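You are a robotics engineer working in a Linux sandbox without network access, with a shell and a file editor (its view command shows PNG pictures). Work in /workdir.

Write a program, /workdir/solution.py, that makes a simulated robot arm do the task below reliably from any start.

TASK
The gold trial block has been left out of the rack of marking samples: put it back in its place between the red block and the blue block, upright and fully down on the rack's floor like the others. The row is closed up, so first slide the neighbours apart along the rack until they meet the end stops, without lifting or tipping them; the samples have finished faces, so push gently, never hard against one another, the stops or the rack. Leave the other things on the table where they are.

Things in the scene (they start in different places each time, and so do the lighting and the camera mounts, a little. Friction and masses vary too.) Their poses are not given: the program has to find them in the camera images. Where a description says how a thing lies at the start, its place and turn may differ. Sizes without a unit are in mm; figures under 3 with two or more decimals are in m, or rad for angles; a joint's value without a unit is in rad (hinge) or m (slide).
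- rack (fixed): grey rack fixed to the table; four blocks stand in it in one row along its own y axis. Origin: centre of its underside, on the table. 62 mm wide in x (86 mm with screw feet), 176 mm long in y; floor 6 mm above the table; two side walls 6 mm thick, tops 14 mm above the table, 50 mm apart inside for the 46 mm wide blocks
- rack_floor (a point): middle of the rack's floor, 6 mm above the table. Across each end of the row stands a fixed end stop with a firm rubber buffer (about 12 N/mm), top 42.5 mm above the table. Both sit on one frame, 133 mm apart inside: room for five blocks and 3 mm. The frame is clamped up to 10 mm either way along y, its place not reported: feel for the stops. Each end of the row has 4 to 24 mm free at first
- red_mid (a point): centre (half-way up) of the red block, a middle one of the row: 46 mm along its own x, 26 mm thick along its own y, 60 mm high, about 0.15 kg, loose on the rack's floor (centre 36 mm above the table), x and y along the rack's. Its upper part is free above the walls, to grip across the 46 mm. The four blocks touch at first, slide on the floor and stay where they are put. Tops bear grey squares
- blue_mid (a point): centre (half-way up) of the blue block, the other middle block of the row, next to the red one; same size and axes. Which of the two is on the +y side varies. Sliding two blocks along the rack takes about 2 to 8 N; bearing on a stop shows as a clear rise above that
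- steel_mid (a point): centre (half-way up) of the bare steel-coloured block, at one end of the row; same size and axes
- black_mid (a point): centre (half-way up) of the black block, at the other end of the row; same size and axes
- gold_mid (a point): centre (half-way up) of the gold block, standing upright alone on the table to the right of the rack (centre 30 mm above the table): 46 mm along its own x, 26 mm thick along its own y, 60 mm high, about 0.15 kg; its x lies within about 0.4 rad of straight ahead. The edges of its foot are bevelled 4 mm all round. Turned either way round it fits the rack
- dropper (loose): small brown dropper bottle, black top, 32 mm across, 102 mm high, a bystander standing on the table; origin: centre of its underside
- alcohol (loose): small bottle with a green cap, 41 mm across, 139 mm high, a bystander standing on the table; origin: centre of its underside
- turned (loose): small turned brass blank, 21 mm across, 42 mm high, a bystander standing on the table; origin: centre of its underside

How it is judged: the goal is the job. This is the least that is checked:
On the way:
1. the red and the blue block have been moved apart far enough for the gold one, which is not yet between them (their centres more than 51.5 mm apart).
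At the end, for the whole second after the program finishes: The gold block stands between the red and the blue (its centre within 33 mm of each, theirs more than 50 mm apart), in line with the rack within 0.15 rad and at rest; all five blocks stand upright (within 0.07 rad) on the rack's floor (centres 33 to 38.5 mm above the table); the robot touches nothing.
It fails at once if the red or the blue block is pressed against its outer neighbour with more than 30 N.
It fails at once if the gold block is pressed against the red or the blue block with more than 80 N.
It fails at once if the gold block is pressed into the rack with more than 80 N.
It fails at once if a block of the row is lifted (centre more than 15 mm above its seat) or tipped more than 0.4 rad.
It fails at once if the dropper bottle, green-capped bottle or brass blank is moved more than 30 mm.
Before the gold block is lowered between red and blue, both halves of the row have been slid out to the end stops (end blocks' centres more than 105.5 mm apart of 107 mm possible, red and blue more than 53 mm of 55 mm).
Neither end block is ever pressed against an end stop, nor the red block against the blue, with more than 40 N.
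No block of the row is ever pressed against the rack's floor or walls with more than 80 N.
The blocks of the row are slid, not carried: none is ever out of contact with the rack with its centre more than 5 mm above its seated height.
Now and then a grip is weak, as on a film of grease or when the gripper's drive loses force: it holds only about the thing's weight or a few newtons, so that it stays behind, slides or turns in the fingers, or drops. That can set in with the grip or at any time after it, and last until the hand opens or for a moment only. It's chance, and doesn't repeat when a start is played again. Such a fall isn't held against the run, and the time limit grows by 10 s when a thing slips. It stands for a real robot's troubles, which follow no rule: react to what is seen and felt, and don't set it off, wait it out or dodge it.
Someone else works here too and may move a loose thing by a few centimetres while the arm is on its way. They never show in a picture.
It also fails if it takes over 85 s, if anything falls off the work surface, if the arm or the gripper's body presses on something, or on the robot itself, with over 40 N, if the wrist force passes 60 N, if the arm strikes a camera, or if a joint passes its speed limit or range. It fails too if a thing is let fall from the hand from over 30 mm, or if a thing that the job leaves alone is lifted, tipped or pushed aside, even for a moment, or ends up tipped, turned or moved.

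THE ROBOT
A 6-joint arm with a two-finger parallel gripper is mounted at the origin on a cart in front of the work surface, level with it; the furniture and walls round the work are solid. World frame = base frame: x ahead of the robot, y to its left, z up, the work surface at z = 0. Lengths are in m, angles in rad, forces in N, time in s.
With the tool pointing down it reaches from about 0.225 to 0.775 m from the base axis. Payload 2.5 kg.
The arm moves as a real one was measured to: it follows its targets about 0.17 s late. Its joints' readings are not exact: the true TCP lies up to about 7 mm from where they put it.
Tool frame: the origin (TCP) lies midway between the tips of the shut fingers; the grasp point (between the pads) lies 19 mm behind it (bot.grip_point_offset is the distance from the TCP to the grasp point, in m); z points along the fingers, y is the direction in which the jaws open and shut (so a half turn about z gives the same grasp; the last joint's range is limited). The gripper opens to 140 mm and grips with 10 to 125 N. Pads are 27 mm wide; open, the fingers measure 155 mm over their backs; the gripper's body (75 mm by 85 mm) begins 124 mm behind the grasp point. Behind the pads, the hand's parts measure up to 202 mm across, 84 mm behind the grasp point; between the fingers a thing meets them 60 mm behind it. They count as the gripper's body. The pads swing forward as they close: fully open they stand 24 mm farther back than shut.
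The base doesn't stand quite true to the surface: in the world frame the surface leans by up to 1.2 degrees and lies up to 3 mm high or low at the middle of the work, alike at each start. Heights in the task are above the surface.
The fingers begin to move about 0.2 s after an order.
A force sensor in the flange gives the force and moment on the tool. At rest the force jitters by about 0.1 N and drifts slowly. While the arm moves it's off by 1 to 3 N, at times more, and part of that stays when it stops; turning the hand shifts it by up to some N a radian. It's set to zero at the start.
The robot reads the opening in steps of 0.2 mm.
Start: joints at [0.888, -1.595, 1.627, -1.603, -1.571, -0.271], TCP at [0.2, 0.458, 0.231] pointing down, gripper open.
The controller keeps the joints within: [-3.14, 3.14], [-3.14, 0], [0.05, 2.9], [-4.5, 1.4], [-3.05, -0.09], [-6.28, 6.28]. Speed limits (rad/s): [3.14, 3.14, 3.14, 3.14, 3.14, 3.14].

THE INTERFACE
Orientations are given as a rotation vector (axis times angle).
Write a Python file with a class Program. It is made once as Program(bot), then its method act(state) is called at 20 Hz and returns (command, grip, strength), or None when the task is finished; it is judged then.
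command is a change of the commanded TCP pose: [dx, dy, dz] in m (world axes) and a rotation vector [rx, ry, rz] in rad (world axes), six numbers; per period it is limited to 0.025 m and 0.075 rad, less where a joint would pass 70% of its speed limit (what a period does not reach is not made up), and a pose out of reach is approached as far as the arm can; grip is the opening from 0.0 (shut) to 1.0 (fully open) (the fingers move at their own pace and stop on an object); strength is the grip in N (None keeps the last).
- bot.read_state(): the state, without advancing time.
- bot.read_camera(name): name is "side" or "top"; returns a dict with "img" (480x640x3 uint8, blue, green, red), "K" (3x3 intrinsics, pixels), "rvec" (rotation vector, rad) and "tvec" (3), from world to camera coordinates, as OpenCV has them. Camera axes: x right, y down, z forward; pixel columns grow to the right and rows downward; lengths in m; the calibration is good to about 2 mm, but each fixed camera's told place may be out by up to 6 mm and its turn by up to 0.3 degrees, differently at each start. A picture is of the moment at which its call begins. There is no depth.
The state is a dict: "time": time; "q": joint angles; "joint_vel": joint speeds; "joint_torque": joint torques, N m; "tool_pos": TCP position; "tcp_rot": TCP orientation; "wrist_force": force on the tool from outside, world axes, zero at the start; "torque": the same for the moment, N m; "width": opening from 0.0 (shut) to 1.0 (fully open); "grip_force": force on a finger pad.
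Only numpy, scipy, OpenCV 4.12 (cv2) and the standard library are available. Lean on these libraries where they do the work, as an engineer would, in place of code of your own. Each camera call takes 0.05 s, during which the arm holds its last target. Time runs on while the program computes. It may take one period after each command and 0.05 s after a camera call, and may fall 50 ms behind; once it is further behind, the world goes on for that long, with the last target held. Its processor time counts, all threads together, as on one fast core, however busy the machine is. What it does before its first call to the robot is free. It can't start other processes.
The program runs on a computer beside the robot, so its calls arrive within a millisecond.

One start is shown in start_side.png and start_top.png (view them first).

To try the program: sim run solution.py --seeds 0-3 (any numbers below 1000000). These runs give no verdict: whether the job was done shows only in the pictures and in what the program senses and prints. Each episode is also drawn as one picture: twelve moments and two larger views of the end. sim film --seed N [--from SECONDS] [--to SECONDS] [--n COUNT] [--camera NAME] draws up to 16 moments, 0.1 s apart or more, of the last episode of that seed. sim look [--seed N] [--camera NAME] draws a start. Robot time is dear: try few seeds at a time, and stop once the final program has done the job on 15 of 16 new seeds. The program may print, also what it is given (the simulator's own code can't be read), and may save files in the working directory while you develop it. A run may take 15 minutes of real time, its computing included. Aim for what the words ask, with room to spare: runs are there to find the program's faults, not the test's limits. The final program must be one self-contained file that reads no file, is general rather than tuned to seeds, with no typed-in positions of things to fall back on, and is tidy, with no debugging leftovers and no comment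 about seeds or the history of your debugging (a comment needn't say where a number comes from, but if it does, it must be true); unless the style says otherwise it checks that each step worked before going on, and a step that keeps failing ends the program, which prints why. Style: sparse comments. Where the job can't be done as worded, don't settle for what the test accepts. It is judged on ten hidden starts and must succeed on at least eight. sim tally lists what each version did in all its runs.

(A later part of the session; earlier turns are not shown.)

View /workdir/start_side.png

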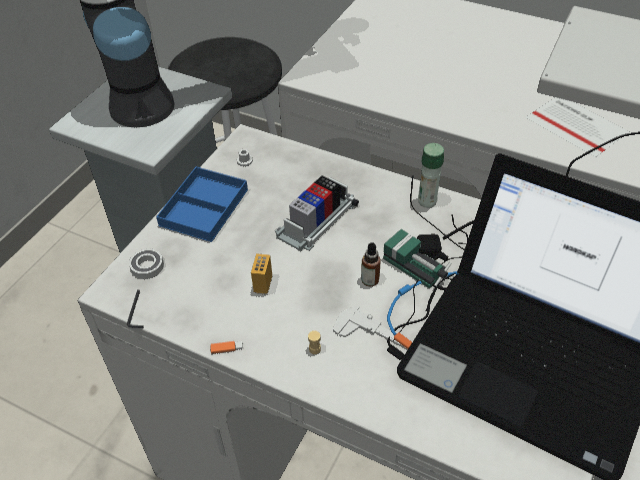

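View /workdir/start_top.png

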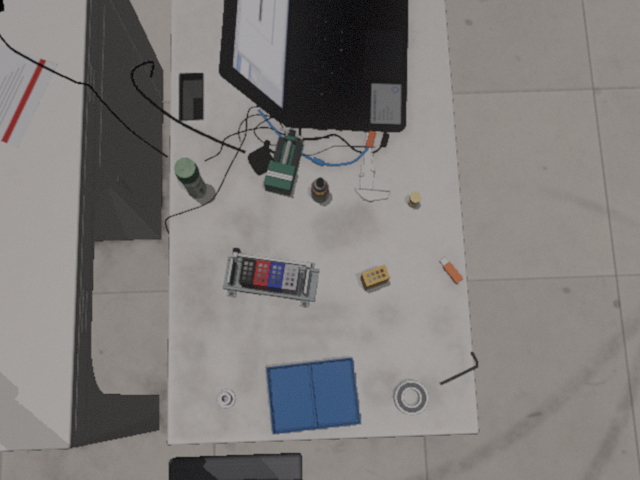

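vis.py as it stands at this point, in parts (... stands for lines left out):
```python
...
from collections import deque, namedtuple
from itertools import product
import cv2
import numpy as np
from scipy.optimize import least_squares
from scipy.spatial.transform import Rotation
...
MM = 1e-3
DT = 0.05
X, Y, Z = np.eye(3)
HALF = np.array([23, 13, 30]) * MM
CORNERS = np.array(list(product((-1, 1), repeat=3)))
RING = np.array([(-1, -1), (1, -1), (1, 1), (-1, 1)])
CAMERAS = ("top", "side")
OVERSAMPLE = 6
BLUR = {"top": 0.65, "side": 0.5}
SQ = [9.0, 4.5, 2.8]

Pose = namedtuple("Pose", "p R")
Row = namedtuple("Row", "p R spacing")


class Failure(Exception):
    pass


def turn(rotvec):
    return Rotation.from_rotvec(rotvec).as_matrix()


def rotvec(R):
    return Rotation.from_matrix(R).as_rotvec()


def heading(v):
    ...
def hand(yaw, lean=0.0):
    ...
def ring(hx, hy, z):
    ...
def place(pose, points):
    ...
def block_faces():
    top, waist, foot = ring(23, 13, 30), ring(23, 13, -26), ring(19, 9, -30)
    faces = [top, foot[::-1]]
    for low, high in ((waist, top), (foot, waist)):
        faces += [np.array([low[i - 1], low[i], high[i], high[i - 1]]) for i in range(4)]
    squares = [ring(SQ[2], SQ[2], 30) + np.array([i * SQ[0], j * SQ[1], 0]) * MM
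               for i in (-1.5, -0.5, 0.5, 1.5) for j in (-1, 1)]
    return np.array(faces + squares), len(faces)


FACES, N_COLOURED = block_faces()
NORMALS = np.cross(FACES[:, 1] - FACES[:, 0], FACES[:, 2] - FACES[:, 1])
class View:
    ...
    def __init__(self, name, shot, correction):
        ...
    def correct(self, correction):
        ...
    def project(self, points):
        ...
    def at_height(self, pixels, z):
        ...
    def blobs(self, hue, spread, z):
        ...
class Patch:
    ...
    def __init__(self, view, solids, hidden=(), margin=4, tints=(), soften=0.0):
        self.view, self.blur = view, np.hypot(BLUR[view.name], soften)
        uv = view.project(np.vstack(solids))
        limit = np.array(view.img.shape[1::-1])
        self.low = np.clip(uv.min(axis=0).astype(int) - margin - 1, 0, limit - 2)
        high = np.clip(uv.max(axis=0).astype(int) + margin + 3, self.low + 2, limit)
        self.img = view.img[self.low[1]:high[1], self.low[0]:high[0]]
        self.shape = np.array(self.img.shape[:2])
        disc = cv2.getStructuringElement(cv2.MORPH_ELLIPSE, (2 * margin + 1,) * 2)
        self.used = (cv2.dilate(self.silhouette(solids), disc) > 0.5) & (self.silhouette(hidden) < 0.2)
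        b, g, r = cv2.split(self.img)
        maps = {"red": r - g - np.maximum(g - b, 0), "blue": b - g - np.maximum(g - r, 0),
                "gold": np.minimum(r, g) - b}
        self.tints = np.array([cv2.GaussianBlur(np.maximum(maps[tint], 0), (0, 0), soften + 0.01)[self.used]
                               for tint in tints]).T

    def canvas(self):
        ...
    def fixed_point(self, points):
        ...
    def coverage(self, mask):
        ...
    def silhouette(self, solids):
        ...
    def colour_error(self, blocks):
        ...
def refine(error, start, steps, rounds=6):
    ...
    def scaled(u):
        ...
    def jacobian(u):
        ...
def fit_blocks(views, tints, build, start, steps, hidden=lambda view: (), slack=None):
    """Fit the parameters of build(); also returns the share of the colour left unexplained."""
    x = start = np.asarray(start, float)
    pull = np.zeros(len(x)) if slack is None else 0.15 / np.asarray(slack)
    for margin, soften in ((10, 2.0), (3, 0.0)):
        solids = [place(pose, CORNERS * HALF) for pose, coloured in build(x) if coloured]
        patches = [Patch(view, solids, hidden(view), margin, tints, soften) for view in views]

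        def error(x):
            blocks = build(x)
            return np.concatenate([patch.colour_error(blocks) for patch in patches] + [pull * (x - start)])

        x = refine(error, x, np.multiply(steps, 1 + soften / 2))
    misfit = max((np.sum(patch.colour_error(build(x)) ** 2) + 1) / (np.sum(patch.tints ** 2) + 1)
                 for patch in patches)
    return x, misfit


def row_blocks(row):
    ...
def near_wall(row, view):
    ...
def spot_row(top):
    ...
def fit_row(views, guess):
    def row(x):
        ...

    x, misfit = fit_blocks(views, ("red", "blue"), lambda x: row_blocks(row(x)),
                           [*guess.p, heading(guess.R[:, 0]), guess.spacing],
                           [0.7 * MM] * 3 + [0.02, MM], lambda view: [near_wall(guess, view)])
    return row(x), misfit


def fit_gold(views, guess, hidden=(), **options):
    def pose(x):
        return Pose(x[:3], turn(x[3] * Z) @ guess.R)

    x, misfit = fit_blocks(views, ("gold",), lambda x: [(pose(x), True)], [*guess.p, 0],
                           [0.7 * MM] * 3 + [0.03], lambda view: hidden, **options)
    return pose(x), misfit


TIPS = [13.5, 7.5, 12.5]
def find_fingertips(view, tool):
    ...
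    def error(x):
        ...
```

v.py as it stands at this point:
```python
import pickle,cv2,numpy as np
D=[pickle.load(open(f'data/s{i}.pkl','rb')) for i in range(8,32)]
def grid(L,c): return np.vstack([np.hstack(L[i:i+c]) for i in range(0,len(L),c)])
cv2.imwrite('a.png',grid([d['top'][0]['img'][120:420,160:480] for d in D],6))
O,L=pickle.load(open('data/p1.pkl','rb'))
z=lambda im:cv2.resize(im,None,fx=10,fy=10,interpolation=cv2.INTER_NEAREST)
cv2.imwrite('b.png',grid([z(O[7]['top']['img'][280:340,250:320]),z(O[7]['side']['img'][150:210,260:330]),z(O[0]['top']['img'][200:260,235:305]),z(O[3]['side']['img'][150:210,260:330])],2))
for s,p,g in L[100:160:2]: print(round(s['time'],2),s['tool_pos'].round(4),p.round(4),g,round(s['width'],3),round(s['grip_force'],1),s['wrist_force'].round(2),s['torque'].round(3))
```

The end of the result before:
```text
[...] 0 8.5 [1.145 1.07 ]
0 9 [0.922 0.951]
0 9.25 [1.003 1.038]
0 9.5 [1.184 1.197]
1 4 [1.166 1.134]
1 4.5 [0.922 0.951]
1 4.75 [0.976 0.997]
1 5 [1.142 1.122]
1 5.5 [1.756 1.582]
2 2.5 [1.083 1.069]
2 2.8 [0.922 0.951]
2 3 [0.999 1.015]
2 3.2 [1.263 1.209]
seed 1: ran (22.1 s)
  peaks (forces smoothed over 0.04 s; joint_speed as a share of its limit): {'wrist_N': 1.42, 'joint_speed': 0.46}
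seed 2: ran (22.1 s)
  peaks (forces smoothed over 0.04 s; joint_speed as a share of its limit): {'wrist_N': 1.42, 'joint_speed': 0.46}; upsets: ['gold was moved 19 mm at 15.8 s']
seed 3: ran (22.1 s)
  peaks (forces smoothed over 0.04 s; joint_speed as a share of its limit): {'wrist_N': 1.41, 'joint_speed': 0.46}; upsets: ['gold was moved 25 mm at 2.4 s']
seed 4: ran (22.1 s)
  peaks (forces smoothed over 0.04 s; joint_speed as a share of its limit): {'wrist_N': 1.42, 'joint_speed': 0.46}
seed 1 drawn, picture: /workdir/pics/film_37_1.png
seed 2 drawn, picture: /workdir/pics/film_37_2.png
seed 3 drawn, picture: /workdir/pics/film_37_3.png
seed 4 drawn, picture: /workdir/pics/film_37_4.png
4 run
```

```bash
cd /workdir; cat > t4.py <<'E'
from vis import *
import vis,pickle,glob
np.set_printoptions(precision=2,suppress=True,linewidth=200)
vis.TIPS[:]=[12.5,6.5,10]
obs=[];ims=[]
for k,f in enumerate(sorted(glob.glob('data/f*.pkl'))):
    O,L=pickle.load(open(f,'rb'));r=[]
    for i,n in [(2,'top'),(3,'top'),(7,'top'),(8,'top'),(9,'top')]+[(i,'side') for i in range(2,11)]:
        v=View(n,O[i][n],np.zeros(6));s=O[i]['s'];tool=Pose(s['tool_pos'],turn(s['tcp_rot']))
        uv,e=find_fingertips(v,tool);obs.append((k,i,n,v,tool,uv))
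        c=uv.astype(int);r.append(cv2.resize(O[i][n]['img'][c[1]-28:c[1]+16,c[0]-22:c[0]+22],None,fx=3,fy=3,interpolation=0))
    ims.append(np.hstack(r))
cv2.imwrite('a.png',np.vstack(ims))
D=[]
for k,i,n,v,tool,uv in obs:
    pp=v.R[:2]*((tool.p-v.eye)@v.R[2])/v.K[0,0];sh=uv-v.project(tool.p);t=Pose(tool.p+sh@pp,tool.R)
    pa=Patch(v,[place(t,np.vstack([ring(13,7,0),ring(13,10,-35)]))],[place(t,(CORNERS*(18,40,30)-(0,0,88))*MM)],margin=4)
    grey=pa.img.max(2);black=np.percentile(grey,15)
    bd=np.maximum(cv2.dilate(grey,np.ones((3,3))),black+.2);dark=np.clip((bd-grey)/(bd-black),0,1)*cv2.dilate((grey<black+.12).astype(np.uint8),np.ones((3,3)))
    D.append((k,i,n,pa,dark,tool,pp,sh))
keys=sorted({(d[0],d[1]>=8,d[2]) for d in D})
def shape(a): return [np.vstack([ring(a[0],a[1],a[2]),ring(a[3],a[4],-a[5])]),np.vstack([ring(a[6],a[7],-a[5]),ring(a[8],a[9],-65)])]
def res(d,a,sh): k,i,n,pa,dark,tool,pp,_=d; return (pa.silhouette([place(tool,s)+sh@pp for s in shape(a)])-dark)[pa.used].astype(float)
def err(x): return np.concatenate([res(d,x[:10],x[10:].reshape(-1,2)[keys.index((d[0],d[1]>=8,d[2]))]) for d in D])
x0=np.r_[12,6.5,0,12,9,35,13,9,13.5,13,np.ravel([np.mean([d[7] for d in D if (d[0],d[1]>=8,d[2])==q],0) for q in keys])]
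x=refine(err,x0,[.6]*5+[2]+[.6]*4+[.4]*(len(x0)-10),12);print(x[:10],np.std(err(x)))
for d in D:
    sh=refine(lambda s:res(d,x[:10],s),d[7],[.4,.4]);print(d[:3],sh,np.std(res(d,x[:10],sh)).round(3))
E
python3 t4.py
```

View /workdir/a.png

```text
[12.46  6.74  0.58 13.27  7.25 33.54  7.75 11.58  4.52 17.8 ] 0.10662393923812329
(0, 2, 'top') [-1.48  5.28] 0.084
(0, 3, 'top') [-0.62  4.32] 0.081
(0, 7, 'top') [-1.32  5.28] 0.073
(0, 8, 'top') [-2.34  5.85] 0.094
(0, 9, 'top') [-0.75  4.98] 0.091
(0, 2, 'side') [-3.29  1.08] 0.071
(0, 3, 'side') [-2.73  0.67] 0.065
(0, 4, 'side') [-2.97  0.75] 0.075
(0, 5, 'side') [-2.9   0.77] 0.074
(0, 6, 'side') [-2.91  0.56] 0.096
(0, 7, 'side') [-3.47  1.37] 0.091
(0, 8, 'side') [-2.99  1.53] 0.096
(0, 9, 'side') [-3.16  1.94] 0.072
(0, 10, 'side') [-2.9   1.59] 0.097
(1, 2, 'top') [-1.82 -0.86] 0.105
(1, 3, 'top') [-1.05 -1.68] 0.101
(1, 7, 'top') [-1.23 -0.76] 0.074
(1, 8, 'top') [-2.   -0.74] 0.104
(1, 9, 'top') [-0.66 -1.42] 0.083
(1, 2, 'side') [1.7  0.67] 0.062
(1, 3, 'side') [2.24 0.29] 0.037
(1, 4, 'side') [2.   0.43] 0.074
(1, 5, 'side') [2.06 0.38] 0.084
(1, 6, 'side') [2.12 0.23] 0.092
(1, 7, 'side') [1.59 0.92] 0.071
(1, 8, 'side') [2.6  0.93] 0.068
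(1, 9, 'side') [-9.06 -4.71] 0.251
(1, 10, 'side') [2.72 0.74] 0.084
(2, 2, 'top') [-4.9   4.33] 0.083
(2, 3, 'top') [-4.    3.55] 0.104
(2, 7, 'top') [-4.65  4.41] 0.084
(2, 8, 'top') [-5.49  4.48] 0.107
(2, 9, 'top') [-4.02  3.87] 0.093
(2, 2, 'side') [-0.11  2.19] 0.083
(2, 3, 'side') [0.43 1.65] 0.059
(2, 4, 'side') [0.18 1.79] 0.074
(2, 5, 'side') [0.24 1.73] 0.086
(2, 6, 'side') [0.28 1.6 ] 0.088
(2, 7, 'side') [-0.18  2.37] 0.087
(2, 8, 'side') [0.17 2.16] 0.088
(2, 9, 'side') [-11.93  -3.41] 0.253
(2, 10, 'side') [0.14 2.02] 0.087
(3, 2, 'top') [1.9  2.02] 0.098
(3, 3, 'top') [2.37 1.17] 0.079
(3, 7, 'top') [2.05 2.11] 0.086
(3, 8, 'top') [1.25 1.68] 0.093
(3, 9, 'top') [2.31 1.06] 0.094
(3, 2, 'side') [0.91 3.03] 0.084
(3, 3, 'side') [1.45 2.54] 0.047
(3, 4, 'side') [1.19 2.64] 0.081
(3, 5, 'side') [1.22 2.62] 0.09
(3, 6, 'side') [1.24 2.48] 0.111
(3, 7, 'side') [0.78 3.25] 0.1
(3, 8, 'side') [1.18 2.76] 0.112
(3, 9, 'side') [1.53 2.75] 0.042
(3, 10, 'side') [1.27 2.54] 0.151
```

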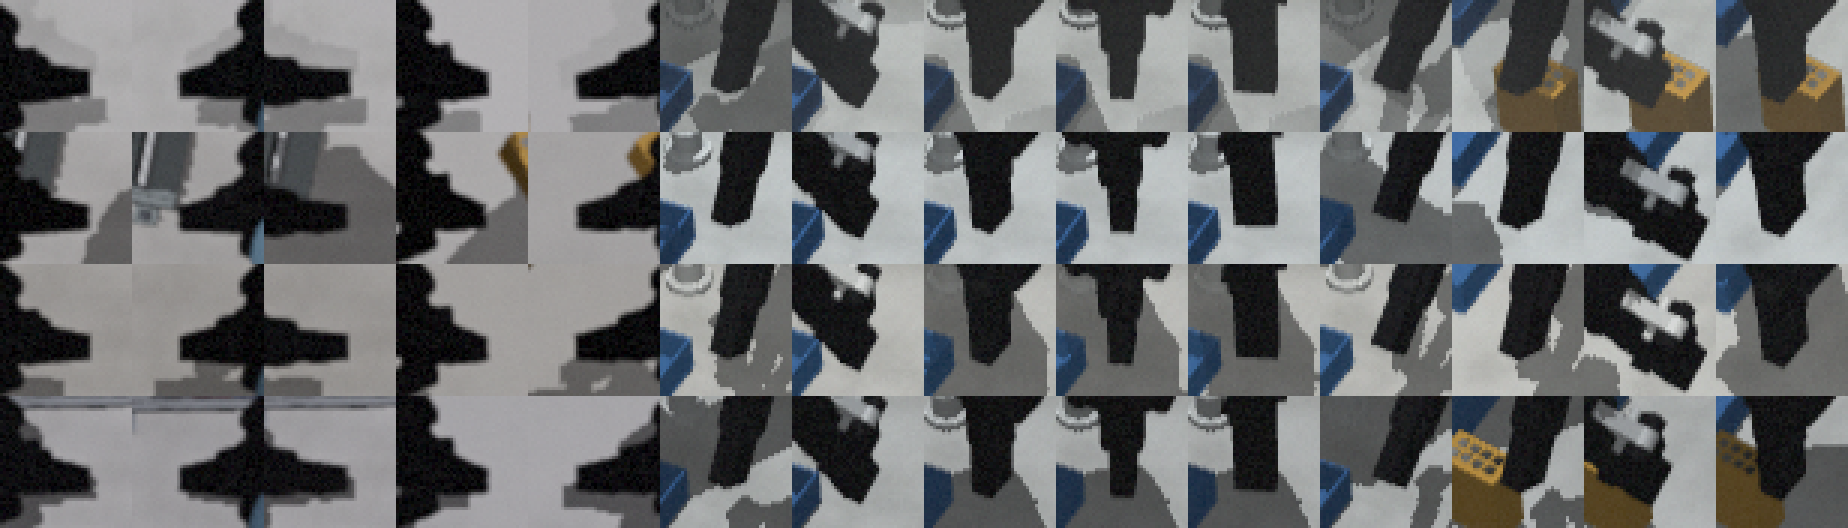

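```bash
cd /workdir; python3 - <<'E'
s=open('vis.py').read()
s=s[:s.index("def fit_gold(")]
s=s.replace("SQ = [9.0, 4.5, 2.8]\n",'''
FLOOR = 6 * MM
FULL_SPACING = 55 * MM
OPEN = 60 * MM
GRIP_FORCE = 22.0
GRIP_DEPTH = 29 * MM
CRUISE = 0.125
LOOKOUT = np.array([0.27, -0.15, 0.17])
''')
s=s.replace("ring(SQ[2], SQ[2], 30) + np.array([i * SQ[0], j * SQ[1], 0])","ring(2.8, 2.8, 30) + np.array([9 * i, 4.5 * j, 0])")
s=s.replace('''class Failure(Exception):
    pass
''','''class Failure(Exception):
    """The job cannot go on."""


class Setback(Exception):
    """A step did not work and may be tried again."""
''')
s+='''def spot_gold(view):
    return [(centre, yaw) for area, centre, yaw in view.blobs(44, 16, HALF[2]) if 6.5e-4 < area < 9e-3]


def triangulate(views, points):
    """Where the views' rays through the given points meet, and by how much they miss."""
    a, b = (point - view.eye for view, point in zip(views, points))
    s, t = np.linalg.lstsq(np.column_stack([a, -b]), views[1].eye - views[0].eye, rcond=None)[0]
    first, second = views[0].eye + s * a, views[1].eye + t * b
    return (first + second) / 2, np.linalg.norm(first - second)


def fit_gold(views, guess, axes=(Z,), hidden=lambda view: (), slack=None):
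    def pose(x):
        return Pose(x[:3], turn(x[3:] @ np.array(axes)) @ guess.R)

    x, misfit = fit_blocks(views, ("gold",), lambda x: [(pose(x), True)], [*guess.p] + [0] * len(axes),
                           [0.7 * MM] * 3 + [0.03] * len(axes), hidden, slack)
    return pose(x), misfit


def find_gold(views, row):
    """The gold block's pose, standing or fallen."""
    pairs = [(*triangulate(views, (a, b)), yaw)
             for (a, yaw), (b, _) in product(*map(spot_gold, views))]
    pairs = [(centre, yaw) for centre, miss, yaw in pairs if miss < 20 * MM and -0.01 < centre[2] < 0.12]
    if not pairs:
        raise Setback("the gold block is not in sight")
    centre, yaw = pairs[0]

    def hidden(view):
        return [place(pose, CORNERS * HALF) for pose, _ in row_blocks(row)
                if centre[2] < pose.p[2] + HALF[2] and (pose.p - centre)[:2] @ (view.eye - centre)[:2] > 0]

    fits = [fit_gold(views, Pose(centre, turn(yaw * Z)), hidden=hidden)]
    if fits[0][1] < 0.1:
        return fits[0][0]
    quarter = np.pi / 2
    fallen = [turn(np.pi * X)] + [turn(end * quarter * Y) @ turn(roll * Z)
                                  for end in (-1, 1) for roll in (0, quarter)]
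    fits += [fit_gold(views, Pose(centre, turn(yaw * Z) @ R), hidden=hidden) for R in fallen]
    fits.sort(key=lambda fit: fit[1])
    if fits[0][1] > 0.1:
        askew = [fit_gold(views, pose, (X, Y, Z), hidden) for pose, _ in fits[:3]]
        fits += [(pose, misfit + 0.02) for pose, misfit in askew]
    pose, misfit = min(fits, key=lambda fit: fit[1])
    if misfit > 0.3:
        raise Setback("cannot make out how the gold block lies")
    return pose


def find_fingertips(view, tool):
    """Pixel of the TCP, from the outline of the shut, black fingers; None if it is not clear."""
    tips = place(tool, np.vstack([ring(12.5, 6.7, 0.5), ring(13.3, 7.4, -33)]))
    fingers = [tips, place(tool, np.vstack([ring(9, 11, -33), ring(9, 15, -60)]))]
    patch = Patch(view, fingers, margin=20)
    grey = patch.img.max(axis=2)
    black = np.percentile(grey, 8)
    backdrop = np.maximum(cv2.dilate(grey, np.ones((3, 3))), black + 0.2)
    dark = np.clip((backdrop - grey) / (backdrop - black), 0, 1).astype(np.float32)
    dark *= cv2.dilate((grey < black + 0.12).astype(np.uint8), np.ones((3, 3)))
    knuckles = place(tool, (CORNERS * (18, 40, 30) - (0, 0, 88)) * MM)
    used = (cv2.dilate(patch.silhouette([tips]), np.ones((9, 9))) > 0.5) & (patch.silhouette([knuckles]) < 0.5)
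    reach = 12
    inner = np.s_[reach:-reach, reach:-reach]
    scores = cv2.matchTemplate(dark, patch.silhouette(fingers)[inner], cv2.TM_SQDIFF,
                               mask=used[inner].astype(np.float32))
    shift = np.array(cv2.minMaxLoc(scores)[2]) - reach
    used = np.roll(used, shift[::-1], axis=(0, 1))
    per_pixel = view.R[:2] * ((tool.p - view.eye) @ view.R[2]) / view.K[0, 0]

    def error(x):
        return (patch.silhouette([part + x @ per_pixel for part in fingers]) - dark)[used].astype(float)

    shift = refine(error, shift, [0.4, 0.4])
    print("tips", view.name, shift.round(2), np.std(error(shift)).round(3))  #DBG
    return view.project(tool.p) + shift if np.std(error(shift)) < 0.2 else None


def fit_correction(view, marks):
    """Smallest change of a camera's pose that puts known points on their pixels."""
    points, pixels = map(np.array, zip(*marks))
    scale = np.repeat([8 * MM, 0.006], 3)

    def error(u):
        view.correct(u * scale)
        return np.append((view.project(points) - pixels) / 0.1, u)

    return least_squares(error, np.zeros(6)).x * scale


def clutter(views, points, gold):
    """How many of the points look dark or coloured in both views, the gold block aside."""
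    taken = np.any(abs((points - gold.p) @ gold.R) > HALF + 12 * MM, axis=1)
    for view in views:
        u, v = np.clip(np.round(view.project(points)).astype(int), 0, np.array(view.img.shape[1::-1]) - 1).T
        colour = view.img[v, u]
        taken &= (colour.max(axis=1) < 0.4) | (np.ptp(colour, axis=1) > 0.13)
    return int(taken.sum())


def lattice(low, high):
    axes = [np.arange(a, b + 1, 5) for a, b in zip(low, high)]
    return np.stack(np.meshgrid(*axes), axis=-1).reshape(-1, 3) * MM


HAND_SPACE = np.vstack([lattice((-15, -40, -60), (15, 40, -10)), lattice((-25, -80, -140), (25, 80, -60)),
                        lattice((-45, -50, -240), (45, 50, -140))])


def is_seated(gold, row):
    offset = (gold.p - row.p) @ row.R
    return (np.all(abs(offset) < (4 * MM, 4 * MM, 2.5 * MM)) and gold.R[2, 2] > np.cos(0.07)
            and abs(gold.R[:, 0] @ row.R[:, 1]) < 0.12)


class Program:
    def __init__(self, bot):
        self.bot = bot
        self.state = bot.read_state()
        self.sent = self.tool()
        self.p, self.yaw, self.lean = self.sent.p.copy(), heading(self.sent.R[:, 1]), 0.0
        self.opening = self.width()
        self.wrenches = deque(maxlen=6)
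        self.tare = np.zeros(6)
        self.marks = {name: [] for name in CAMERAS}
        self.corrections = {name: np.zeros(6) for name in CAMERAS}
        self.views = self.home = None
        self.job = self.run()

    def act(self, state):
        self.state = state
        self.wrenches.append(np.append(state["wrist_force"], state["torque"]))
        try:
            next(self.job)
        except StopIteration:
            return None
        except Failure as failure:
            print(f"Stopped: {failure}")
            return None
        target = Pose(self.p.copy(), hand(self.yaw, self.lean))
        command = np.append(target.p - self.sent.p, rotvec(target.R @ self.sent.R.T))
        self.sent = target
        return command, float(np.clip(self.opening / 0.14, 0, 1)), GRIP_FORCE

    # ------------------------------------------------------------ senses

    def tool(self):
        state = self.bot.read_state()
        return Pose(np.array(state["tool_pos"]), turn(state["tcp_rot"]))

    def width(self):
        return self.state["width"] * 0.14

    def wrench(self, count=2):
        return np.mean(list(self.wrenches)[-count:], axis=0) - self.tare

    def force(self, count=2):
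        return self.wrench(count)[:3]

    def zero_force(self):
        yield from self.wait(0.25)
        self.tare = np.mean(self.wrenches, axis=0)

    def view(self, name):
        return View(name, self.bot.read_camera(name), self.corrections[name])

    def near_finger(self, view):
        tool, inside = self.tool(), self.width() / 2 / MM
        mirror = np.array([1, np.sign((view.eye - tool.p) @ tool.R[:, 1]), 1]) * MM
        return [place(tool, (CORNERS * (15, 7, 35) + (0, inside + 5, -34)) * mirror),
                place(tool, (CORNERS * (20, 27, 45) + (0, inside + 20, -110)) * mirror)]

    def gold_shift(self, expected):
        """The gold block as the side camera sees it past the fingers, and whether it is as expected."""
        jaws = self.tool().R[:, 1]
        seen, misfit = fit_gold([self.view("side")], expected, (jaws,), self.near_finger,
                                [3 * MM] * 3 + [0.1])
        shift, tilt = np.linalg.norm(seen.p - expected.p), np.linalg.norm(rotvec(seen.R @ expected.R.T))
        print("shift", self.state["time"], ((seen.p - expected.p) / MM).round(1), round(tilt, 3), round(misfit, 3))  #DBG
        return (seen if misfit < 0.35 else None), misfit < 0.35 and shift < 2.5 * MM and tilt < 0.06

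    # ------------------------------------------------------------ motions

    def wait(self, seconds):
        for _ in range(round(seconds / DT)):
            yield

    def move(self, p, yaw=None, lean=None, speed=0.35, settle=True, watch=None):
        start = np.array([*self.p, self.yaw, self.lean])
        change = np.array([*p, self.yaw if yaw is None else yaw, self.lean if lean is None else lean]) - start
        distance, angle = np.linalg.norm(change[:3]), np.linalg.norm(change[3:])
        duration = max(distance / speed, np.sqrt(distance / 0.25), angle / 0.9, np.sqrt(angle), DT)
        for u in np.linspace(0, 1, int(np.ceil(duration / DT)) + 1)[1:]:
            now = start + change * u * u * (3 - 2 * u)
            self.p, self.yaw, self.lean = now[:3], now[3], now[4]
            yield
            if watch:
                watch()
        if settle:
            yield from self.settle()

    def settle(self):
        for _ in range(3):
            for _ in range(20):
                yield
                tool = self.tool()
                if (np.linalg.norm(tool.p - self.p) < 0.25 * MM
                        and np.linalg.norm(rotvec(tool.R @ self.sent.R.T)) < 0.004):
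                    return
            # The controller drops whatever it clips, so ask again for what is missing.
            self.sent = tool
        raise Failure("the arm does not reach its target")

    def rise(self, z=CRUISE, **options):
        yield from self.move([*self.p[:2], max(z, self.p[2])], settle=False, **options)

    def feel_towards(self, goal, speed, limit):
        """Go straight to goal; stop and return True if something resists."""
        start = self.p.copy()
        distance = np.linalg.norm(goal - start)
        for p in np.linspace(start, goal, int(distance / (speed * DT)) + 2)[1:]:
            self.p = p
            yield
            if self.force(1) @ (start - goal) > limit * distance:
                self.p = self.tool().p
                return True
        return False

    def reach_round(self, goal):
        start = self.p.copy()
        yield from self.zero_force()
        if (yield from self.feel_towards(goal, 0.035, 7.0)):
            yield from self.move(start)
            raise Setback("the fingers met something on the way down")
        yield from self.settle()

    def set_fingers(self, opening, speed=0.035):
        for self.opening in np.linspace(self.width(), opening, int(abs(opening - self.width()) / (speed * DT)) + 2):
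            yield

    def give_way(self, axes, force=None, gain=0.5 * MM, deadband=0.8):
        """One step of yielding to the force along the given axes."""
        force = self.force() if force is None else force
        for axis in axes:
            load = force @ axis
            speed = gain * (load - np.clip(load, -deadband, deadband))
            self.p = self.p + axis * np.clip(speed, -4 * MM, 4 * MM) * DT

    def grip(self, size):
        yield from self.zero_force()
        yield from self.set_fingers(size - 4 * MM)
        self.opening = 0.0
        for _ in range(12):
            self.give_way([self.sent.R[:, 1], Z])
            yield
        print("grip", self.state["time"], round(self.width() / MM, 1), round(self.state["grip_force"], 1), self.wrench(4).round(2))  #DBG
        if abs(self.width() - size) > 4 * MM:
            yield from self.release(size + 14 * MM)
            raise Setback("the fingers did not close on the block")

    def release(self, opening=OPEN):
        yield from self.set_fingers(opening)
        for _ in range(30):
            if self.width() > opening - MM:
                return
            yield
        raise Failure("the fingers do not open")

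    def check_held(self):
        if self.width() < 20 * MM:
            raise Setback("the gold block fell from the fingers")

    # ------------------------------------------------------------ looking

    def calibrate(self, spot):
        """Show the fingertips to both cameras. The top one needs the hand leaning; left and right average out."""
        self.opening = 0.0
        for attempt in range(3):
            p = spot + attempt * np.array([-20, -15, 10]) * MM
            shifts, views = {name: [] for name in CAMERAS}, {}
            for name, lean in (("top", 0.55), ("side", 0.0), ("top", -0.55)):
                yield from self.move(p, 0.0, lean)
                tool = self.tool()
                view = views[name] = self.view(name)
                pixel = find_fingertips(view, tool)
                if pixel is None:
                    break
                shifts[name].append(pixel - view.project(tool.p))
            else:
                for name, view in views.items():
                    self.marks[name].append((p, view.project(p) + np.mean(shifts[name], axis=0)))
                    self.corrections[name] = fit_correction(view, self.marks[name])
                return
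        raise Failure("the cameras do not show the fingertips clearly")

    def survey(self):
        """Draw the arm out of the pictures and measure the row."""
        yield from self.rise()
        yield from self.move(LOOKOUT, 0.0, 0.0)
        for _ in range(3):
            self.views = [self.view(name) for name in CAMERAS]
            guess = spot_row(self.views[0])
            row, misfit = fit_row(self.views, guess)
            print("row", self.state["time"], (row.p / MM).round(1), heading(row.R[:, 0]).round(3), round(row.spacing / MM, 2), round(misfit, 3))  #DBG
            if misfit < 0.3:
                return row
            yield from self.wait(0.3)
        raise Failure("the red and blue blocks do not stand in a row")

    # ------------------------------------------------------------ the row

    def slide_to_stop(self, outward, across):
        start, loads = self.p.copy(), []
        while (self.p - start) @ outward < 30 * MM:
            self.p = self.p + outward * 4 * MM * DT
            self.give_way([across, Z])
            yield
            loads.append(-self.force(1) @ outward)
            sliding = np.median(loads[8:-4][-20:]) if len(loads) > 16 else 8.0
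            if loads[-1] > np.clip(sliding + 6.0, 9.0, 16.0):
                break
        else:
            return False
        print("stop", self.state["time"], ((self.tool().p - start) @ outward / MM).round(1), round(sliding, 1), round(loads[-1], 1))  #DBG
        # Unload the buffer, or it would throw the blocks back on release.
        self.p = self.tool().p
        yield from self.wait(0.25)
        for _ in range(20):
            load = -self.force() @ outward
            if load < 3.0:
                break
            self.p = self.p - outward * min(0.25 * load, 2.5) * MM * DT
            yield
        return True

    def spread(self, row):
        across, along = row.R[:, 0], row.R[:, 1]
        self.opening = OPEN
        for side in (1, -1):
            # The pads are wider than a block, so they take hold outwards of its centre.
            hold = row.p + side * along * (row.spacing / 2 + 5 * MM) + (HALF[2] - GRIP_DEPTH) * Z
            if side == 1:
                yield from self.move([*hold[:2], self.p[2]], heading(across), 0.0, settle=False)
                yield from self.move(hold + (GRIP_DEPTH + 6 * MM) * Z)
                yield from self.reach_round(hold)
            else:
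                yield from self.move(hold, speed=0.08)
            yield from self.grip(2 * HALF[0])
            if not (yield from self.slide_to_stop(side * along, across)):
                print("No end stop was felt; the grip may have slipped")
            yield from self.release()

    # ------------------------------------------------------------ the gold block

    def in_hand(self, gold):
        tool = self.tool()
        return Pose((gold.p - tool.p) @ tool.R * (1, 0, 1), tool.R.T @ gold.R)

    def carried(self, held):
        tool = self.tool()
        return Pose(place(tool, held.p), tool.R @ held.R)

    def carry(self, gold, goal, yaw, lean=0.0):
        """Take the block across to above goal, higher if a bottle stands near the way."""
        run = goal - self.p
        way = Pose(np.append(self.p[:2], self.home[2]), turn(np.arctan2(run[1], run[0]) * Z))
        corridor = place(way, lattice((-45, -50, 85), (np.linalg.norm(run[:2]) / MM, 50, 100)))
        z = self.home[2] + 0.16 if clutter(self.views, corridor, gold) > 5 else goal[2]
        print("carry", clutter(self.views, corridor, gold))  #DBG
        yield from self.rise(z, speed=0.12, watch=self.check_held)
        yield from self.move([*goal[:2], self.p[2]], yaw, lean, 0.2, False, self.check_held)
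        yield from self.move(goal, speed=0.12, watch=self.check_held)

    def pick(self, gold):
        hold = gold.p + (HALF[2] - GRIP_DEPTH) * Z
        above = hold + (GRIP_DEPTH + 8 * MM) * Z
        self.opening = OPEN
        yield from self.move([*hold[:2], max(CRUISE, above[2])], heading(gold.R[:, 0]), 0.0, settle=False)
        yield from self.move(above)
        if not self.gold_shift(gold)[1]:
            raise Setback("the gold block has been moved")
        yield from self.reach_round(hold)
        yield from self.grip(2 * HALF[0])
        held = self.in_hand(gold)
        yield from self.move(self.p + 10 * MM * Z, speed=0.03)
        if not self.gold_shift(self.carried(held))[1]:
            yield from self.feel_towards(self.p - 10 * MM * Z, 8 * MM, 4.0)
            yield from self.release()
            raise Setback("the gold block did not come up squarely with the hand")
        return held

    def set_down(self, gold, held, yaw, lean):
        """Put the held block on the table where it was found."""
        R = hand(yaw, lean)
        lowest = (place(held, CORNERS * HALF) @ R.T)[:, 2].min()
        goal = self.home - np.append((R @ held.p)[:2], lowest)
        yield from self.carry(gold, goal + 85 * MM * Z, yaw, lean)
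        yield from self.move(goal + 10 * MM * Z, speed=0.12, watch=self.check_held)
        yield from self.zero_force()
        yield from self.feel_towards(goal - 10 * MM * Z, 6 * MM, 3.0)
        yield from self.release(self.width() + 16 * MM)
        yield from self.move(self.p - 50 * MM * R[:, 2], speed=0.1, settle=False)

    def stand_up(self, gold):
        """Turn a fallen block upright (or onto its side, if upside down) about the jaw axis."""
        axis = 0 if abs(gold.R[2, 0]) < max(abs(gold.R[2, 1]), 0.15) else 1
        yaw = heading(gold.R[:, axis])
        _, sideways, up = gold.R[:, 2] @ turn(yaw * Z)
        tilt = np.arctan2(sideways, up)
        tilts = (-np.pi / 2, np.pi / 2) if abs(tilt) > 2.3 else (tilt,)
        hold = np.append(gold.p[:2], max(gold.p[2], self.home[2] + 13 * MM))

        def crowding(p, yaw, lean):
            return clutter(self.views, place(Pose(p, hand(yaw, lean)), HAND_SPACE), gold)

        tilt, lean = min(((t, t * share) for share in (0.5, 0.4, 0.28) for t in tilts),
                         key=lambda option: crowding(hold, yaw, option[1]))
        yaws = sorted(np.radians(np.arange(-180, 181, 30)), key=lambda option: abs(option - yaw))
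        end_yaw = min([yaw, *yaws], key=lambda option: crowding(self.home + HALF[2] * Z, option, lean - tilt))
        print("stand", axis, yaw, tilt, lean, end_yaw, crowding(hold, yaw, lean))  #DBG
        start = hold - 45 * MM * hand(yaw, lean)[:, 2]
        self.opening = 2 * HALF[axis] + 16 * MM
        yield from self.move([*start[:2], max(CRUISE, start[2])], yaw, lean, settle=False)
        yield from self.move(start)
        yield from self.reach_round(hold)
        yield from self.grip(2 * HALF[axis])
        held = self.in_hand(gold)
        yield from self.rise(self.p[2] + 50 * MM, speed=0.1, watch=self.check_held)
        yield from self.set_down(gold, held, end_yaw, lean - tilt)

    def lower_into_gap(self, row, seat):
        """Go down, giving way sideways, slowly where the foot, the pads or the floor may touch."""
        pads_level = row.p[2] + HALF[2] - seat[2]
        ledges = ((2 * HALF[2] - 4 * MM, 2 * HALF[2]), (pads_level - 3 * MM, pads_level - MM), (-1, 0))
        yield from self.zero_force()
        pressed = 0
        while pressed < 30:
            height = self.p[2] - seat[2]
            load = self.force(1)[2]
            if height < -4 * MM:
                return True
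            if load > 3.5 and height < 2.5 * MM:
                self.p[2] = self.tool().p[2]
                return True
            careful = any(low < height < high + 3 * MM for low, high in ledges)
            speed = 4 * MM if careful or np.linalg.norm(self.force()) > 2.5 else 25 * MM
            self.p[2] -= speed * np.clip((5.0 - load) / 3.0, -0.5, 1) * DT
            self.give_way(row.R.T[:2], gain=MM)
            pressed += load > 3.5
            yield
            self.check_held()
        return False

    def insert(self, gold, row):
        held = yield from self.pick(gold)
        yaw = heading(row.R[:, 0])
        seat = row.p - hand(yaw) @ held.p
        above = seat + (2 * HALF[2] + 14 * MM) * Z
        yield from self.carry(gold, above, yaw)
        seen, square = self.gold_shift(self.carried(held))
        if not square:
            self.check_held()
            yield from self.set_down(gold, self.in_hand(seen) if seen else held, yaw, 0.0)
            raise Setback("the gold block shifted in the fingers")
        down = yield from self.lower_into_gap(row, seat)
        print("down", self.state["time"], down, ((self.tool().p - seat) @ row.R / MM).round(2))  #DBG
        if not down:
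            yield from self.rise(above[2], speed=0.05)
            yield from self.set_down(gold, held, yaw, 0.0)
            raise Setback("the gold block jammed in the gap")
        yield from self.release()

    # ------------------------------------------------------------ the job

    def run(self):
        self.views = [self.view(name) for name in CAMERAS]
        spot = spot_row(self.views[0]).p + np.array([-80, 0, 60]) * MM
        self.opening = 0.0
        yield from self.move([*spot[:2], self.p[2]], 0.0, 0.0, settle=False)
        yield from self.calibrate(spot)
        for view in self.views:
            view.correct(self.corrections[view.name])
        row, misfit = fit_row(self.views, spot_row(self.views[0]))
        print("row0", (row.p / MM).round(1), heading(row.R[:, 0]).round(3), round(row.spacing / MM, 2), round(misfit, 3))  #DBG
        if misfit > 0.15:
            row = yield from self.survey()
        golds = spot_gold(self.views[0])
        if not golds:
            raise Failure("the gold block is not in sight")

        for attempt in range(4):
            try:
                yield from self.spread(row)
            except Setback as setback:
                print(f"Trying again: {setback}")
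            if attempt == 0:
                yield from self.rise()
                yield from self.calibrate(np.append(golds[0][0][:2], CRUISE))
            row = yield from self.survey()
            if row.spacing > FULL_SPACING - MM:
                break
        else:
            raise Failure("the row does not open to its end stops")

        for _ in range(7):
            try:
                gold = find_gold(self.views, row)
                print("gold", (gold.p / MM).round(1), rotvec(gold.R).round(3), ((gold.p - row.p) @ row.R / MM).round(1))  #DBG
                if is_seated(gold, row):
                    print("The gold block is back in its place")
                    return
                if self.home is None:
                    self.home = np.append(gold.p[:2], place(gold, CORNERS * HALF)[:, 2].min())
                if gold.R[2, 2] < np.cos(0.12):
                    yield from self.stand_up(gold)
                else:
                    yield from self.insert(gold, row)
            except Setback as setback:
                print(f"Trying again: {setback}")
            row = yield from self.survey()
        raise Failure("the gold block could not be seated")
'''
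# pixels showing gold say nothing about the row
s=s.replace('''        self.tints = np.array(''','''        if "red" in tints:
            self.used &= cv2.dilate(maps["gold"], np.ones((3, 3))) < 0.1
        self.tints = np.array(''')
open('solution.py','w').write(s)
E
cat > mk.py <<'E'
import sys
s=open('solution.py').read()
s+='''
import pickle
_P=Program
class Program(_P):
    def __init__(s,bot):
        s.log=[];s.shots=[];super().__init__(bot)
    def view(s,name):
        st=s.bot.read_state();shot=s.bot.read_camera(name);s.shots.append((name,shot,s.corrections[name],st))
        return View(name,shot,s.corrections[name])
    def act(s,st):
        r=super().act(st)
        g=s.job;n=[]
        while g is not None and g.gi_frame: n.append(g.gi_code.co_name);g=g.gi_yieldfrom
        s.log.append((st['time'],'/'.join(n[1:]),st['tool_pos'],s.p.copy(),s.wrench(1),st['width']*140,st['grip_force'],st['q']))
        if r is None:
            k=int(abs(s.shots[0][1]['tvec'][0])*1e6);print('KEY',k)
            pickle.dump((s.log,s.shots),open(f'/workdir/data/r{k}.pkl','wb'))
        return r
'''
if len(sys.argv)>1: s+=open(sys.argv[1]).read()
open('dev.py','w').write(s)
E
cat > go.sh <<'E'
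python3 mk.py $2; sim run dev.py --seeds $1 > o.txt; grep -v "KEY\|printed" o.txt | sed 's/(forces smoothed.*limit)//'
python3 - <<'F'
import re,os
for b in re.split(r'(?m)^seed ',open('o.txt').read()):
    k=re.search(r'KEY (\d+)',b)
    if k: os.rename(f'data/r{k[1]}.pkl','data/run%s.pkl'%b.split(':')[0])
F
E
cat > lg.py <<'E'
import pickle,sys,numpy as np
np.set_printoptions(suppress=True,linewidth=200)
L,_=pickle.load(open(f'data/run{sys.argv[1]}.pkl','rb'))
for t,n,p,c,w,wd,g,q in L[::int(sys.argv[4])]:
    if float(sys.argv[2])<=t<=float(sys.argv[3]): print(f'{t:.2f}',n[-22:],(p*1e3).round(1),((c-p)*1e3).round(1),w[:3].round(1),w[3:].round(2),round(wd,1),round(g,1))
E
time bash go.sh 0-1
```

```text
seed 0: stopped at 95.01 s: out of time (95.01 s, 0.88 s of it while the program computed)
  peaks : {'wrist_N': 10.36, 'joint_speed': 0.58}
    tips top [-0.28 -0.15] 0.098
    tips side [-1.61 -0.72] 0.079
    tips top [ 0.58 -0.97] 0.109
    row0 [ 628.3 -140.6   37.8] -0.001 26.51 0.045
    grip 11.025 45.5 21.6 [ 0.6   0.07  0.39 -0.04 -0.31 -0.01]
    stop 16.775 20.9 1.4 9.4
    grip 20.675 45.5 21.6 [ 0.8  -0.14  0.42 -0.03 -0.31 -0.01]
    stop 23.525 9.3 1.8 9.8
    tips top [-1.06  1.15] 0.098
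    tips side [0.37 0.31] 0.099
    tips top [0.42 0.18] 0.112
    row 30.675 [ 627.2 -135.1   37.7] -0.002 54.88 0.057
    gold [ 600.1 -377.2   32.1] [-0.    -0.    -3.119] [ -26.7 -242.2   -5.6]
    shift 33.0667 [-0.8  1.9 -1.8] 0.029 0.074
    Trying again: the gold block has been moved
    row 35.3167 [ 627.2 -135.1   37.8] -0.002 54.77 0.056
    gold [ 600.1 -377.1   32.1] [-0.    -0.    -3.118] [ -26.6 -242.1   -5.7]
    shift 37.6833 [-1.3  2.6 -2.9] 0.025 0.073
    Trying again: the gold block has been moved
    row 39.9333 [ 627.2 -135.1   37.9] -0.002 54.83 0.056
    gold [ 600.1 -377.2   32.1] [-0.    -0.    -3.118] [ -26.6 -242.1   -5.7]
    shift 42.3167 [-0.7  1.8 -1.7] 0.028 0.072
    Trying again: the gold block has been moved
    row 44.5667 [ 627.2 -135.1   37.8] -0.002 54.8 0.056
    gold [ 600.1 -377.2   32.1] [-0.   -0.   -3.12] [ -26.6 -242.1   -5.6]
    shift 46.9583 [-0.6  1.6 -1.3] 0.027 0.074
    grip 50.1083 45.3 21.8 [ 0.14  0.13  0.82 -0.02 -0.15 -0.  ]
    shift 50.9083 [-1.1  0.9 -0.4] 0.024 0.065
    carry 105
    shift 54.0083 [-0.2 -1.3 -5.5] 0.028 0.071
    carry 173
    Trying again: the gold block shifted in the fingers
    row 62.9583 [ 627.2 -135.1   37.8] -0.002 54.82 0.056
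    gold [ 598.  -375.7   32.1] [0.    0.    3.136] [ -28.7 -240.7   -5.7]
    shift 65.3417 [-0.6  1.6 -1.5] 0.022 0.073
    grip 68.4917 45.3 21.8 [-0.03 -0.2   0.69 -0.05 -0.17 -0.  ]
    shift 69.2917 [-1.2  1.  -0.5] 0.022 0.066
    carry 96
    shift 72.3917 [-0.8  0.4 -2.4] 0.036 0.068
    carry 170
    Trying again: the gold block shifted in the fingers
    row 81.7917 [ 627.2 -135.1   37.8] -0.002 54.75 0.055
    gold [ 598.5 -377.5   32. ] [0.    0.    3.136] [ -28.1 -242.4   -5.8]
    shift 84.175 [-0.2  0.9 -0.4] 0.025 0.073
    grip 87.325 45.3 21.7 [ 0.47 -0.11  0.82 -0.06 -0.22 -0.  ]
    shift 88.125 [-1.1  0.9 -0.2] 0.024 0.068
    carry 105
    shift 91.225 [-0.4 -0.7 -1.1] 0.04 0.068
seed 1: ran (77.55 s, 1.1 s of it while the program computed)
  peaks : {'wrist_N': 9.84, 'joint_speed': 0.5}
    tips top [-4.14  4.52] 0.108
    tips side [-0.06  2.07] 0.092
    tips top [-3.32  3.68] 0.109
    row0 [ 601.9 -111.4   36.8] 0.226 26.51 0.049
    grip 11.0167 45.5 21.6 [ 0.45  0.15  0.16 -0.01 -0.3  -0.01]
    stop 14.9167 13.5 1.5 9.2
    grip 18.9167 45.5 21.7 [ 0.59 -0.29  0.27 -0.02 -0.33 -0.01]
    stop 23.5167 16.5 1.1 9.3
    tips top [-1.36  0.9 ] 0.106
    tips side [-0.09  0.24] 0.096
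    tips top [ 0.27 -0.01] 0.117
    row 30.6167 [ 601.2 -113.3   37.2] 0.226 54.55 0.054
    gold [ 575.4 -328.9   31.3] [0.    0.    1.919] [ -73.4 -204.3   -5.9]
    shift 33.1083 [-0.3  0.6 -0.9] 0.008 0.09
    grip 36.2583 45.1 22.1 [ 0.27 -0.16  0.68 -0.15 -0.15  0.  ]
    shift 36.9583 [-0.6  0.9  1.1] 0.032 0.232
    carry 154
    shift 40.4583 [-1.   1.4 -2.1] 0.011 0.069
    carry 226
    Trying again: the gold block shifted in the fingers
    row 49.5083 [ 601.2 -113.3   37.2] 0.226 54.53 0.055
    gold [ 573.9 -327.6   31. ] [0.    0.    0.239] [ -74.6 -202.7   -6.2]
    shift 51.7917 [-1.9  2.9 -3.9] 0.007 0.05
    Trying again: the gold block has been moved
    row 53.9417 [ 601.2 -113.3   37.2] 0.225 54.51 0.055
    gold [ 573.9 -327.6   31.1] [0.   0.   0.24] [ -74.5 -202.8   -6.2]
    shift 56.1833 [-1.8  2.7 -3.6] 0.008 0.05
    Trying again: the gold block has been moved
    row 58.3333 [ 601.2 -113.3   37.3] 0.225 54.52 0.055
    gold [ 573.9 -327.6   31.1] [0.    0.    0.239] [ -74.5 -202.8   -6.2]
    shift 60.6 [-1.6  2.5 -3.3] 0.008 0.051
    Trying again: the gold block has been moved
    row 62.75 [ 601.2 -113.3   37.2] 0.226 54.54 0.055
    gold [ 573.9 -327.6   31. ] [0.    0.    0.242] [ -74.5 -202.8   -6.2]
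    shift 65.0167 [-1.8  2.8 -3.7] 0.008 0.049
    Trying again: the gold block has been moved
    row 67.1667 [ 601.2 -113.3   37.2] 0.226 54.54 0.054
    gold [ 573.9 -327.6   31. ] [0.   0.   0.24] [ -74.5 -202.7   -6.2]
    shift 69.425 [-1.8  2.7 -3.6] 0.008 0.049
    Trying again: the gold block has been moved
    row 71.575 [ 601.2 -113.3   37.3] 0.226 54.53 0.055
    gold [ 573.9 -327.6   31.1] [0.   0.   0.24] [ -74.6 -202.7   -6.2]
    shift 73.85 [-1.9  3.  -4. ] 0.008 0.05
    Trying again: the gold block has been moved
    row 76.0 [ 601.2 -113.3   37.3] 0.226 54.52 0.055
    Stopped: the gold block could not be seated
seed 0 drawn, picture: /workdir/pics/film_39_0.png
seed 1 drawn, picture: /workdir/pics/film_39_1.png
2 run

real	1m23.430s
user	0m0.075s
sys	0m0.016s
```

```bash
cd /workdir; python3 - <<'E'
s=open('solution.py').read()
a=s.index("        jaws = self.tool().R[:, 1]");b=s.index("    # ------------------------------------------------------------ motions")
s=s[:a]+'''        view, jaws = self.view("side"), self.tool().R[:, 1]
        sideways = np.cross(expected.p - view.eye, Z)
        sideways /= np.linalg.norm(sideways)

        def pose(x):
            return Pose(expected.p + x[0] * sideways + x[1] * Z, turn(x[2] * jaws) @ expected.R)

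        x, misfit = fit_blocks([view], ("gold",), lambda x: [(pose(x), True)], np.zeros(3),
                               [0.7 * MM, MM, 0.03], self.near_finger)
        print("shift", self.state["time"], (x / MM).round(1), round(misfit, 3))  #DBG
        if misfit > 0.4:
            return None, False
        return pose(x), bool(np.all(abs(x) < (2.5 * MM, 3 * MM, 0.06)))

'''+s[b:]
s=s.replace('''def clutter(views, points, gold):
    """How many of the points look dark or coloured in both views, the gold block aside."""
    taken = np.any(abs((points - gold.p) @ gold.R) > HALF + 12 * MM, axis=1)
    for view in views:
        u, v = np.clip(np.round(view.project(points)).astype(int), 0, np.array(view.img.shape[1::-1]) - 1).T
        colour = view.img[v, u]
        taken &= (colour.max(axis=1) < 0.4) | (np.ptp(colour, axis=1) > 0.13)
''','''def clutter(views, points, ignored):
    """How many of the points look dark or coloured in both views, the ignored blocks aside."""
    taken = np.ones(len(points), bool)
    for view in views:
        u, v = np.clip(np.round(view.project(points)).astype(int), 0, np.array(view.img.shape[1::-1]) - 1).T
        img = view.img.copy()
        for block in ignored:
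            outline = view.project(place(block, CORNERS * (HALF + 5 * MM))).round().astype(np.int32)
            cv2.fillConvexPoly(img, cv2.convexHull(outline), (1, 1, 1))
        taken &= (img[v, u].max(axis=1) < 0.4) | (np.ptp(img[v, u], axis=1) > 0.13)
''')
s=s.replace("clutter(self.views, corridor, gold)","clutter(self.views, corridor, blocks)").replace("HAND_SPACE), gold)","HAND_SPACE), [gold])")
s=s.replace("        z = self.home[2] + 0.16 if","        blocks = [gold] + [pose for pose, _ in row_blocks(self.row)]\n        z = self.home[2] + 0.16 if")
s=s.replace("self.views = self.home = None","self.views = self.row = self.home = None").replace("            if misfit < 0.3:\n                return row","            if misfit < 0.3:\n                self.row = row\n                return row")
s=s.replace(", slack=None","").replace(", hidden, slack)",", hidden)").replace("    pull = np.zeros(len(x)) if slack is None else 0.15 / np.asarray(slack)\n","").replace(" + [pull * (x - start)]","").replace("x = start = np.asarray","x = np.asarray")
open('solution.py','w').write(s)
E
bash go.sh 0-3 | grep -v tips
```

```text
seed 0: ran (68.85 s, 0.5 s of it while the program computed)
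  peaks : {'wrist_N': 13.45, 'joint_speed': 0.58}
    row0 [ 628.3 -140.6   37.8] -0.001 26.51 0.045
    grip 11.0417 45.5 21.6 [ 0.56  0.06  0.47 -0.04 -0.3  -0.01]
    stop 16.7917 20.9 1.5 9.7
    grip 20.7417 45.5 14.5 [ 1.96 -0.43 -0.08 -0.02 -0.68  0.01]
    stop 25.3417 16.4 1.3 9.4
    row 32.7417 [ 626.9 -132.6   37.8] 0.002 49.81 0.062
    grip 38.2333 45.5 22.4 [ 1.25  0.18  2.23  0.17 -0.62  0.02]
    stop 39.3833 1.8 7.1 13.4
    grip 43.5333 45.5 22.0 [ 1.48 -0.49  1.74 -0.23 -0.68 -0.04]
    stop 45.8333 6.8 5.0 11.1
    row 49.4833 [ 626.6 -135.    37.8] 0.002 54.99 0.054
    gold [ 600.1 -377.2   32.2] [-0.   -0.   -3.12] [ -27.  -242.1   -5.6]
    shift 51.875 [ 0.3  0.7 30. ] 0.074
    grip 55.025 45.3 21.8 [ 0.46 -0.06  0.73 -0.05 -0.22 -0.  ]
    shift 55.825 [-0.5  1.2 27.6] 0.066
    carry 0
    shift 58.125 [-0.6 -1.7 37.1] 0.067
    down 64.325 True [1.4  0.04 1.22]
    row 67.275 [ 626.7 -134.9   37.9] 0.002 54.85 0.057
    gold [ 626.7 -136.    37.6] [ 0.     0.    -0.002] [ 0.  -1.  -0.3]
    The gold block is back in its place
seed 1: stopped at 105.01 s: out of time (105.01 s, 0.72 s of it while the program computed)
  peaks : {'wrist_N': 16.35, 'joint_speed': 0.5}
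    row0 [ 601.9 -111.4   36.8] 0.226 26.51 0.049
    grip 11.0083 45.5 21.6 [ 0.81  0.22  0.25 -0.01 -0.31 -0.01]
    stop 18.4083 27.6 1.7 9.8
    grip 22.4583 45.5 21.6 [ 0.48 -0.28  0.39 -0.   -0.3  -0.01]
    stop 27.0583 16.5 1.2 9.6
    row 34.0583 [ 601.6 -115.2   37.3] 0.226 50.89 0.055
    grip 39.5417 45.3 21.6 [ 1.83  0.97  0.82  0.35 -0.8   0.03]
    stop 41.6917 6.0 6.6 12.7
    grip 45.8917 45.5 21.8 [ 1.39  0.55  0.96  0.34 -0.58  0.  ]
    stop 47.0917 1.8 9.2 15.5
    row 50.8417 [ 600.6 -113.6   37.3] 0.221 54.77 0.055
    gold [ 575.3 -328.9   31.2] [0.    0.    1.919] [ -71.8 -204.5   -6.1]
    shift 53.3083 [ 0.2 -0.2  9.5] 0.09
    grip 56.4583 45.1 22.1 [ 0.44 -0.21  0.73 -0.14 -0.14 -0.01]
    shift 57.2083 [ 0.1  2.4 32.5] 0.235
    carry 0
    shift 59.8583 [ 1.000e-01  2.900e+00 -2.074e+02] 0.103
    carry 0
    Trying again: the gold block shifted in the fingers
    row 67.8583 [ 600.6 -113.6   37.3] 0.22 54.75 0.056
    gold [ 573.4 -325.9   31. ] [0.    0.    0.235] [ -73.  -201.3   -6.3]
    shift 70.1333 [-0.   0.3 10.3] 0.052
    grip 73.2833 45.8 4.4 [-0.44 -0.23 -0.13 -0.05  0.09 -0.  ]
    shift 73.9333 [-2.000e-01 -3.700e+00 -2.615e+02] 0.117
    Trying again: the gold block did not come up squarely with the hand
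    row 78.2333 [ 600.6 -113.5   37.3] 0.221 54.81 0.057
    gold [ 571.9 -326.4   31. ] [0.    0.    0.233] [ -74.5 -201.4   -6.3]
    shift 80.55 [ 0.   0.3 10.5] 0.049
    grip 83.7 45.3 21.8 [ 0.44 -0.1   0.69 -0.04 -0.14 -0.  ]
    shift 84.4 [-0.6  0.4  7.1] 0.066
    carry 0
    shift 86.55 [-6.000e-01 -2.000e-01 -2.811e+02] 0.093
    carry 0
    Trying again: the gold block shifted in the fingers
    row 95.25 [ 600.6 -113.6   37.3] 0.221 54.71 0.056
    gold [ 574.3 -329.    30.9] [0.    0.    0.217] [ -72.9 -204.3   -6.4]
    shift 97.5167 [-0.   0.2  7.5] 0.053
    grip 100.6667 45.3 21.8 [ 0.1  -0.29  0.68 -0.07 -0.14 -0.01]
    shift 101.3667 [-0.6  0.7  8.3] 0.065
    carry 0
    shift 103.5167 [-6.000e-01  1.000e-01 -2.669e+02] 0.094
    carry 0
seed 2: ran (50.18 s, 0.42 s of it while the program computed)
  peaks : {'wrist_N': 9.91, 'joint_speed': 0.58}; upsets: ['gold was moved 19 mm at 25.7 s']
    row0 [ 517.3 -101.3   36.4] -0.199 26.44 0.056
    grip 10.875 45.5 21.7 [ 0.91 -0.04 -0.36 -0.1  -0.33 -0.  ]
    stop 16.275 19.7 1.1 9.7
    grip 20.125 45.3 21.7 [ 0.63 -0.26 -0.27 -0.08 -0.32 -0.  ]
    stop 23.175 10.4 0.6 9.3
    row 30.525 [517.2 -96.5  35.9] -0.202 54.61 0.053
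    gold [ 545.7 -435.1   30.6] [0.    0.    0.575] [  95.8 -326.1   -5.3]
    shift 32.9167 [-0.2  0.2  6.7] 0.058
    grip 36.0667 45.3 22.0 [ 0.17 -0.2   1.04 -0.04 -0.1  -0.01]
    shift 36.8667 [-0.  -0.1  6. ] 0.057
    carry 0
    shift 39.5667 [-1.3 -1.3  5.1] 0.07
    down 45.8667 True [0.22 1.6  3.53]
    row 48.6167 [517.2 -96.5  35.9] -0.203 55.03 0.058
    gold [516.  -97.4  35.9] [0.    0.    2.947] [-1.  -1.2 -0. ]
    The gold block is back in its place
seed 3: ran (49.1 s, 0.45 s of it while the program computed)
  peaks : {'wrist_N': 9.98, 'joint_speed': 0.55}; upsets: ['gold was moved 25 mm at 2.1 s']
    row0 [ 538.3 -216.1   36.1] 0.039 26.35 0.074
    grip 11.2083 45.3 21.7 [ 0.76 -0.17 -0.08 -0.1  -0.31 -0.01]
    stop 15.1583 13.7 1.1 9.9
    grip 19.1583 45.3 21.6 [ 0.58 -0.18  0.1  -0.04 -0.31 -0.01]
    stop 23.6583 16.2 1.0 9.0
    row 30.5083 [ 537.6 -217.7   35.8] 0.036 54.3 0.057
    gold [ 435.8 -339.9   28.1] [0.    0.    3.063] [-106.  -118.5   -7.7]
    shift 32.6917 [ 0.2  0.2 10.7] 0.064
    grip 35.8417 45.3 21.7 [ 0.51 -0.21  0.13 -0.09 -0.2  -0.01]
    shift 36.5417 [-0.2  1.1 10.2] 0.073
    carry 0
    shift 38.4917 [-0.8 -1.5  5.9] 0.059
    down 44.6917 True [0.27 0.1  0.66]
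    row 47.4917 [ 537.6 -217.8   36.1] 0.036 54.48 0.071
    gold [ 536.9 -218.8   36.2] [0.    0.    0.039] [-0.8 -1.   0.1]
    The gold block is back in its place
seed 0 drawn, picture: /workdir/pics/film_43_0.png
seed 1 drawn, picture: /workdir/pics/film_43_1.png
seed 2 drawn, picture: /workdir/pics/film_43_2.png
seed 3 drawn, picture: /workdir/pics/film_43_3.png
4 run
```

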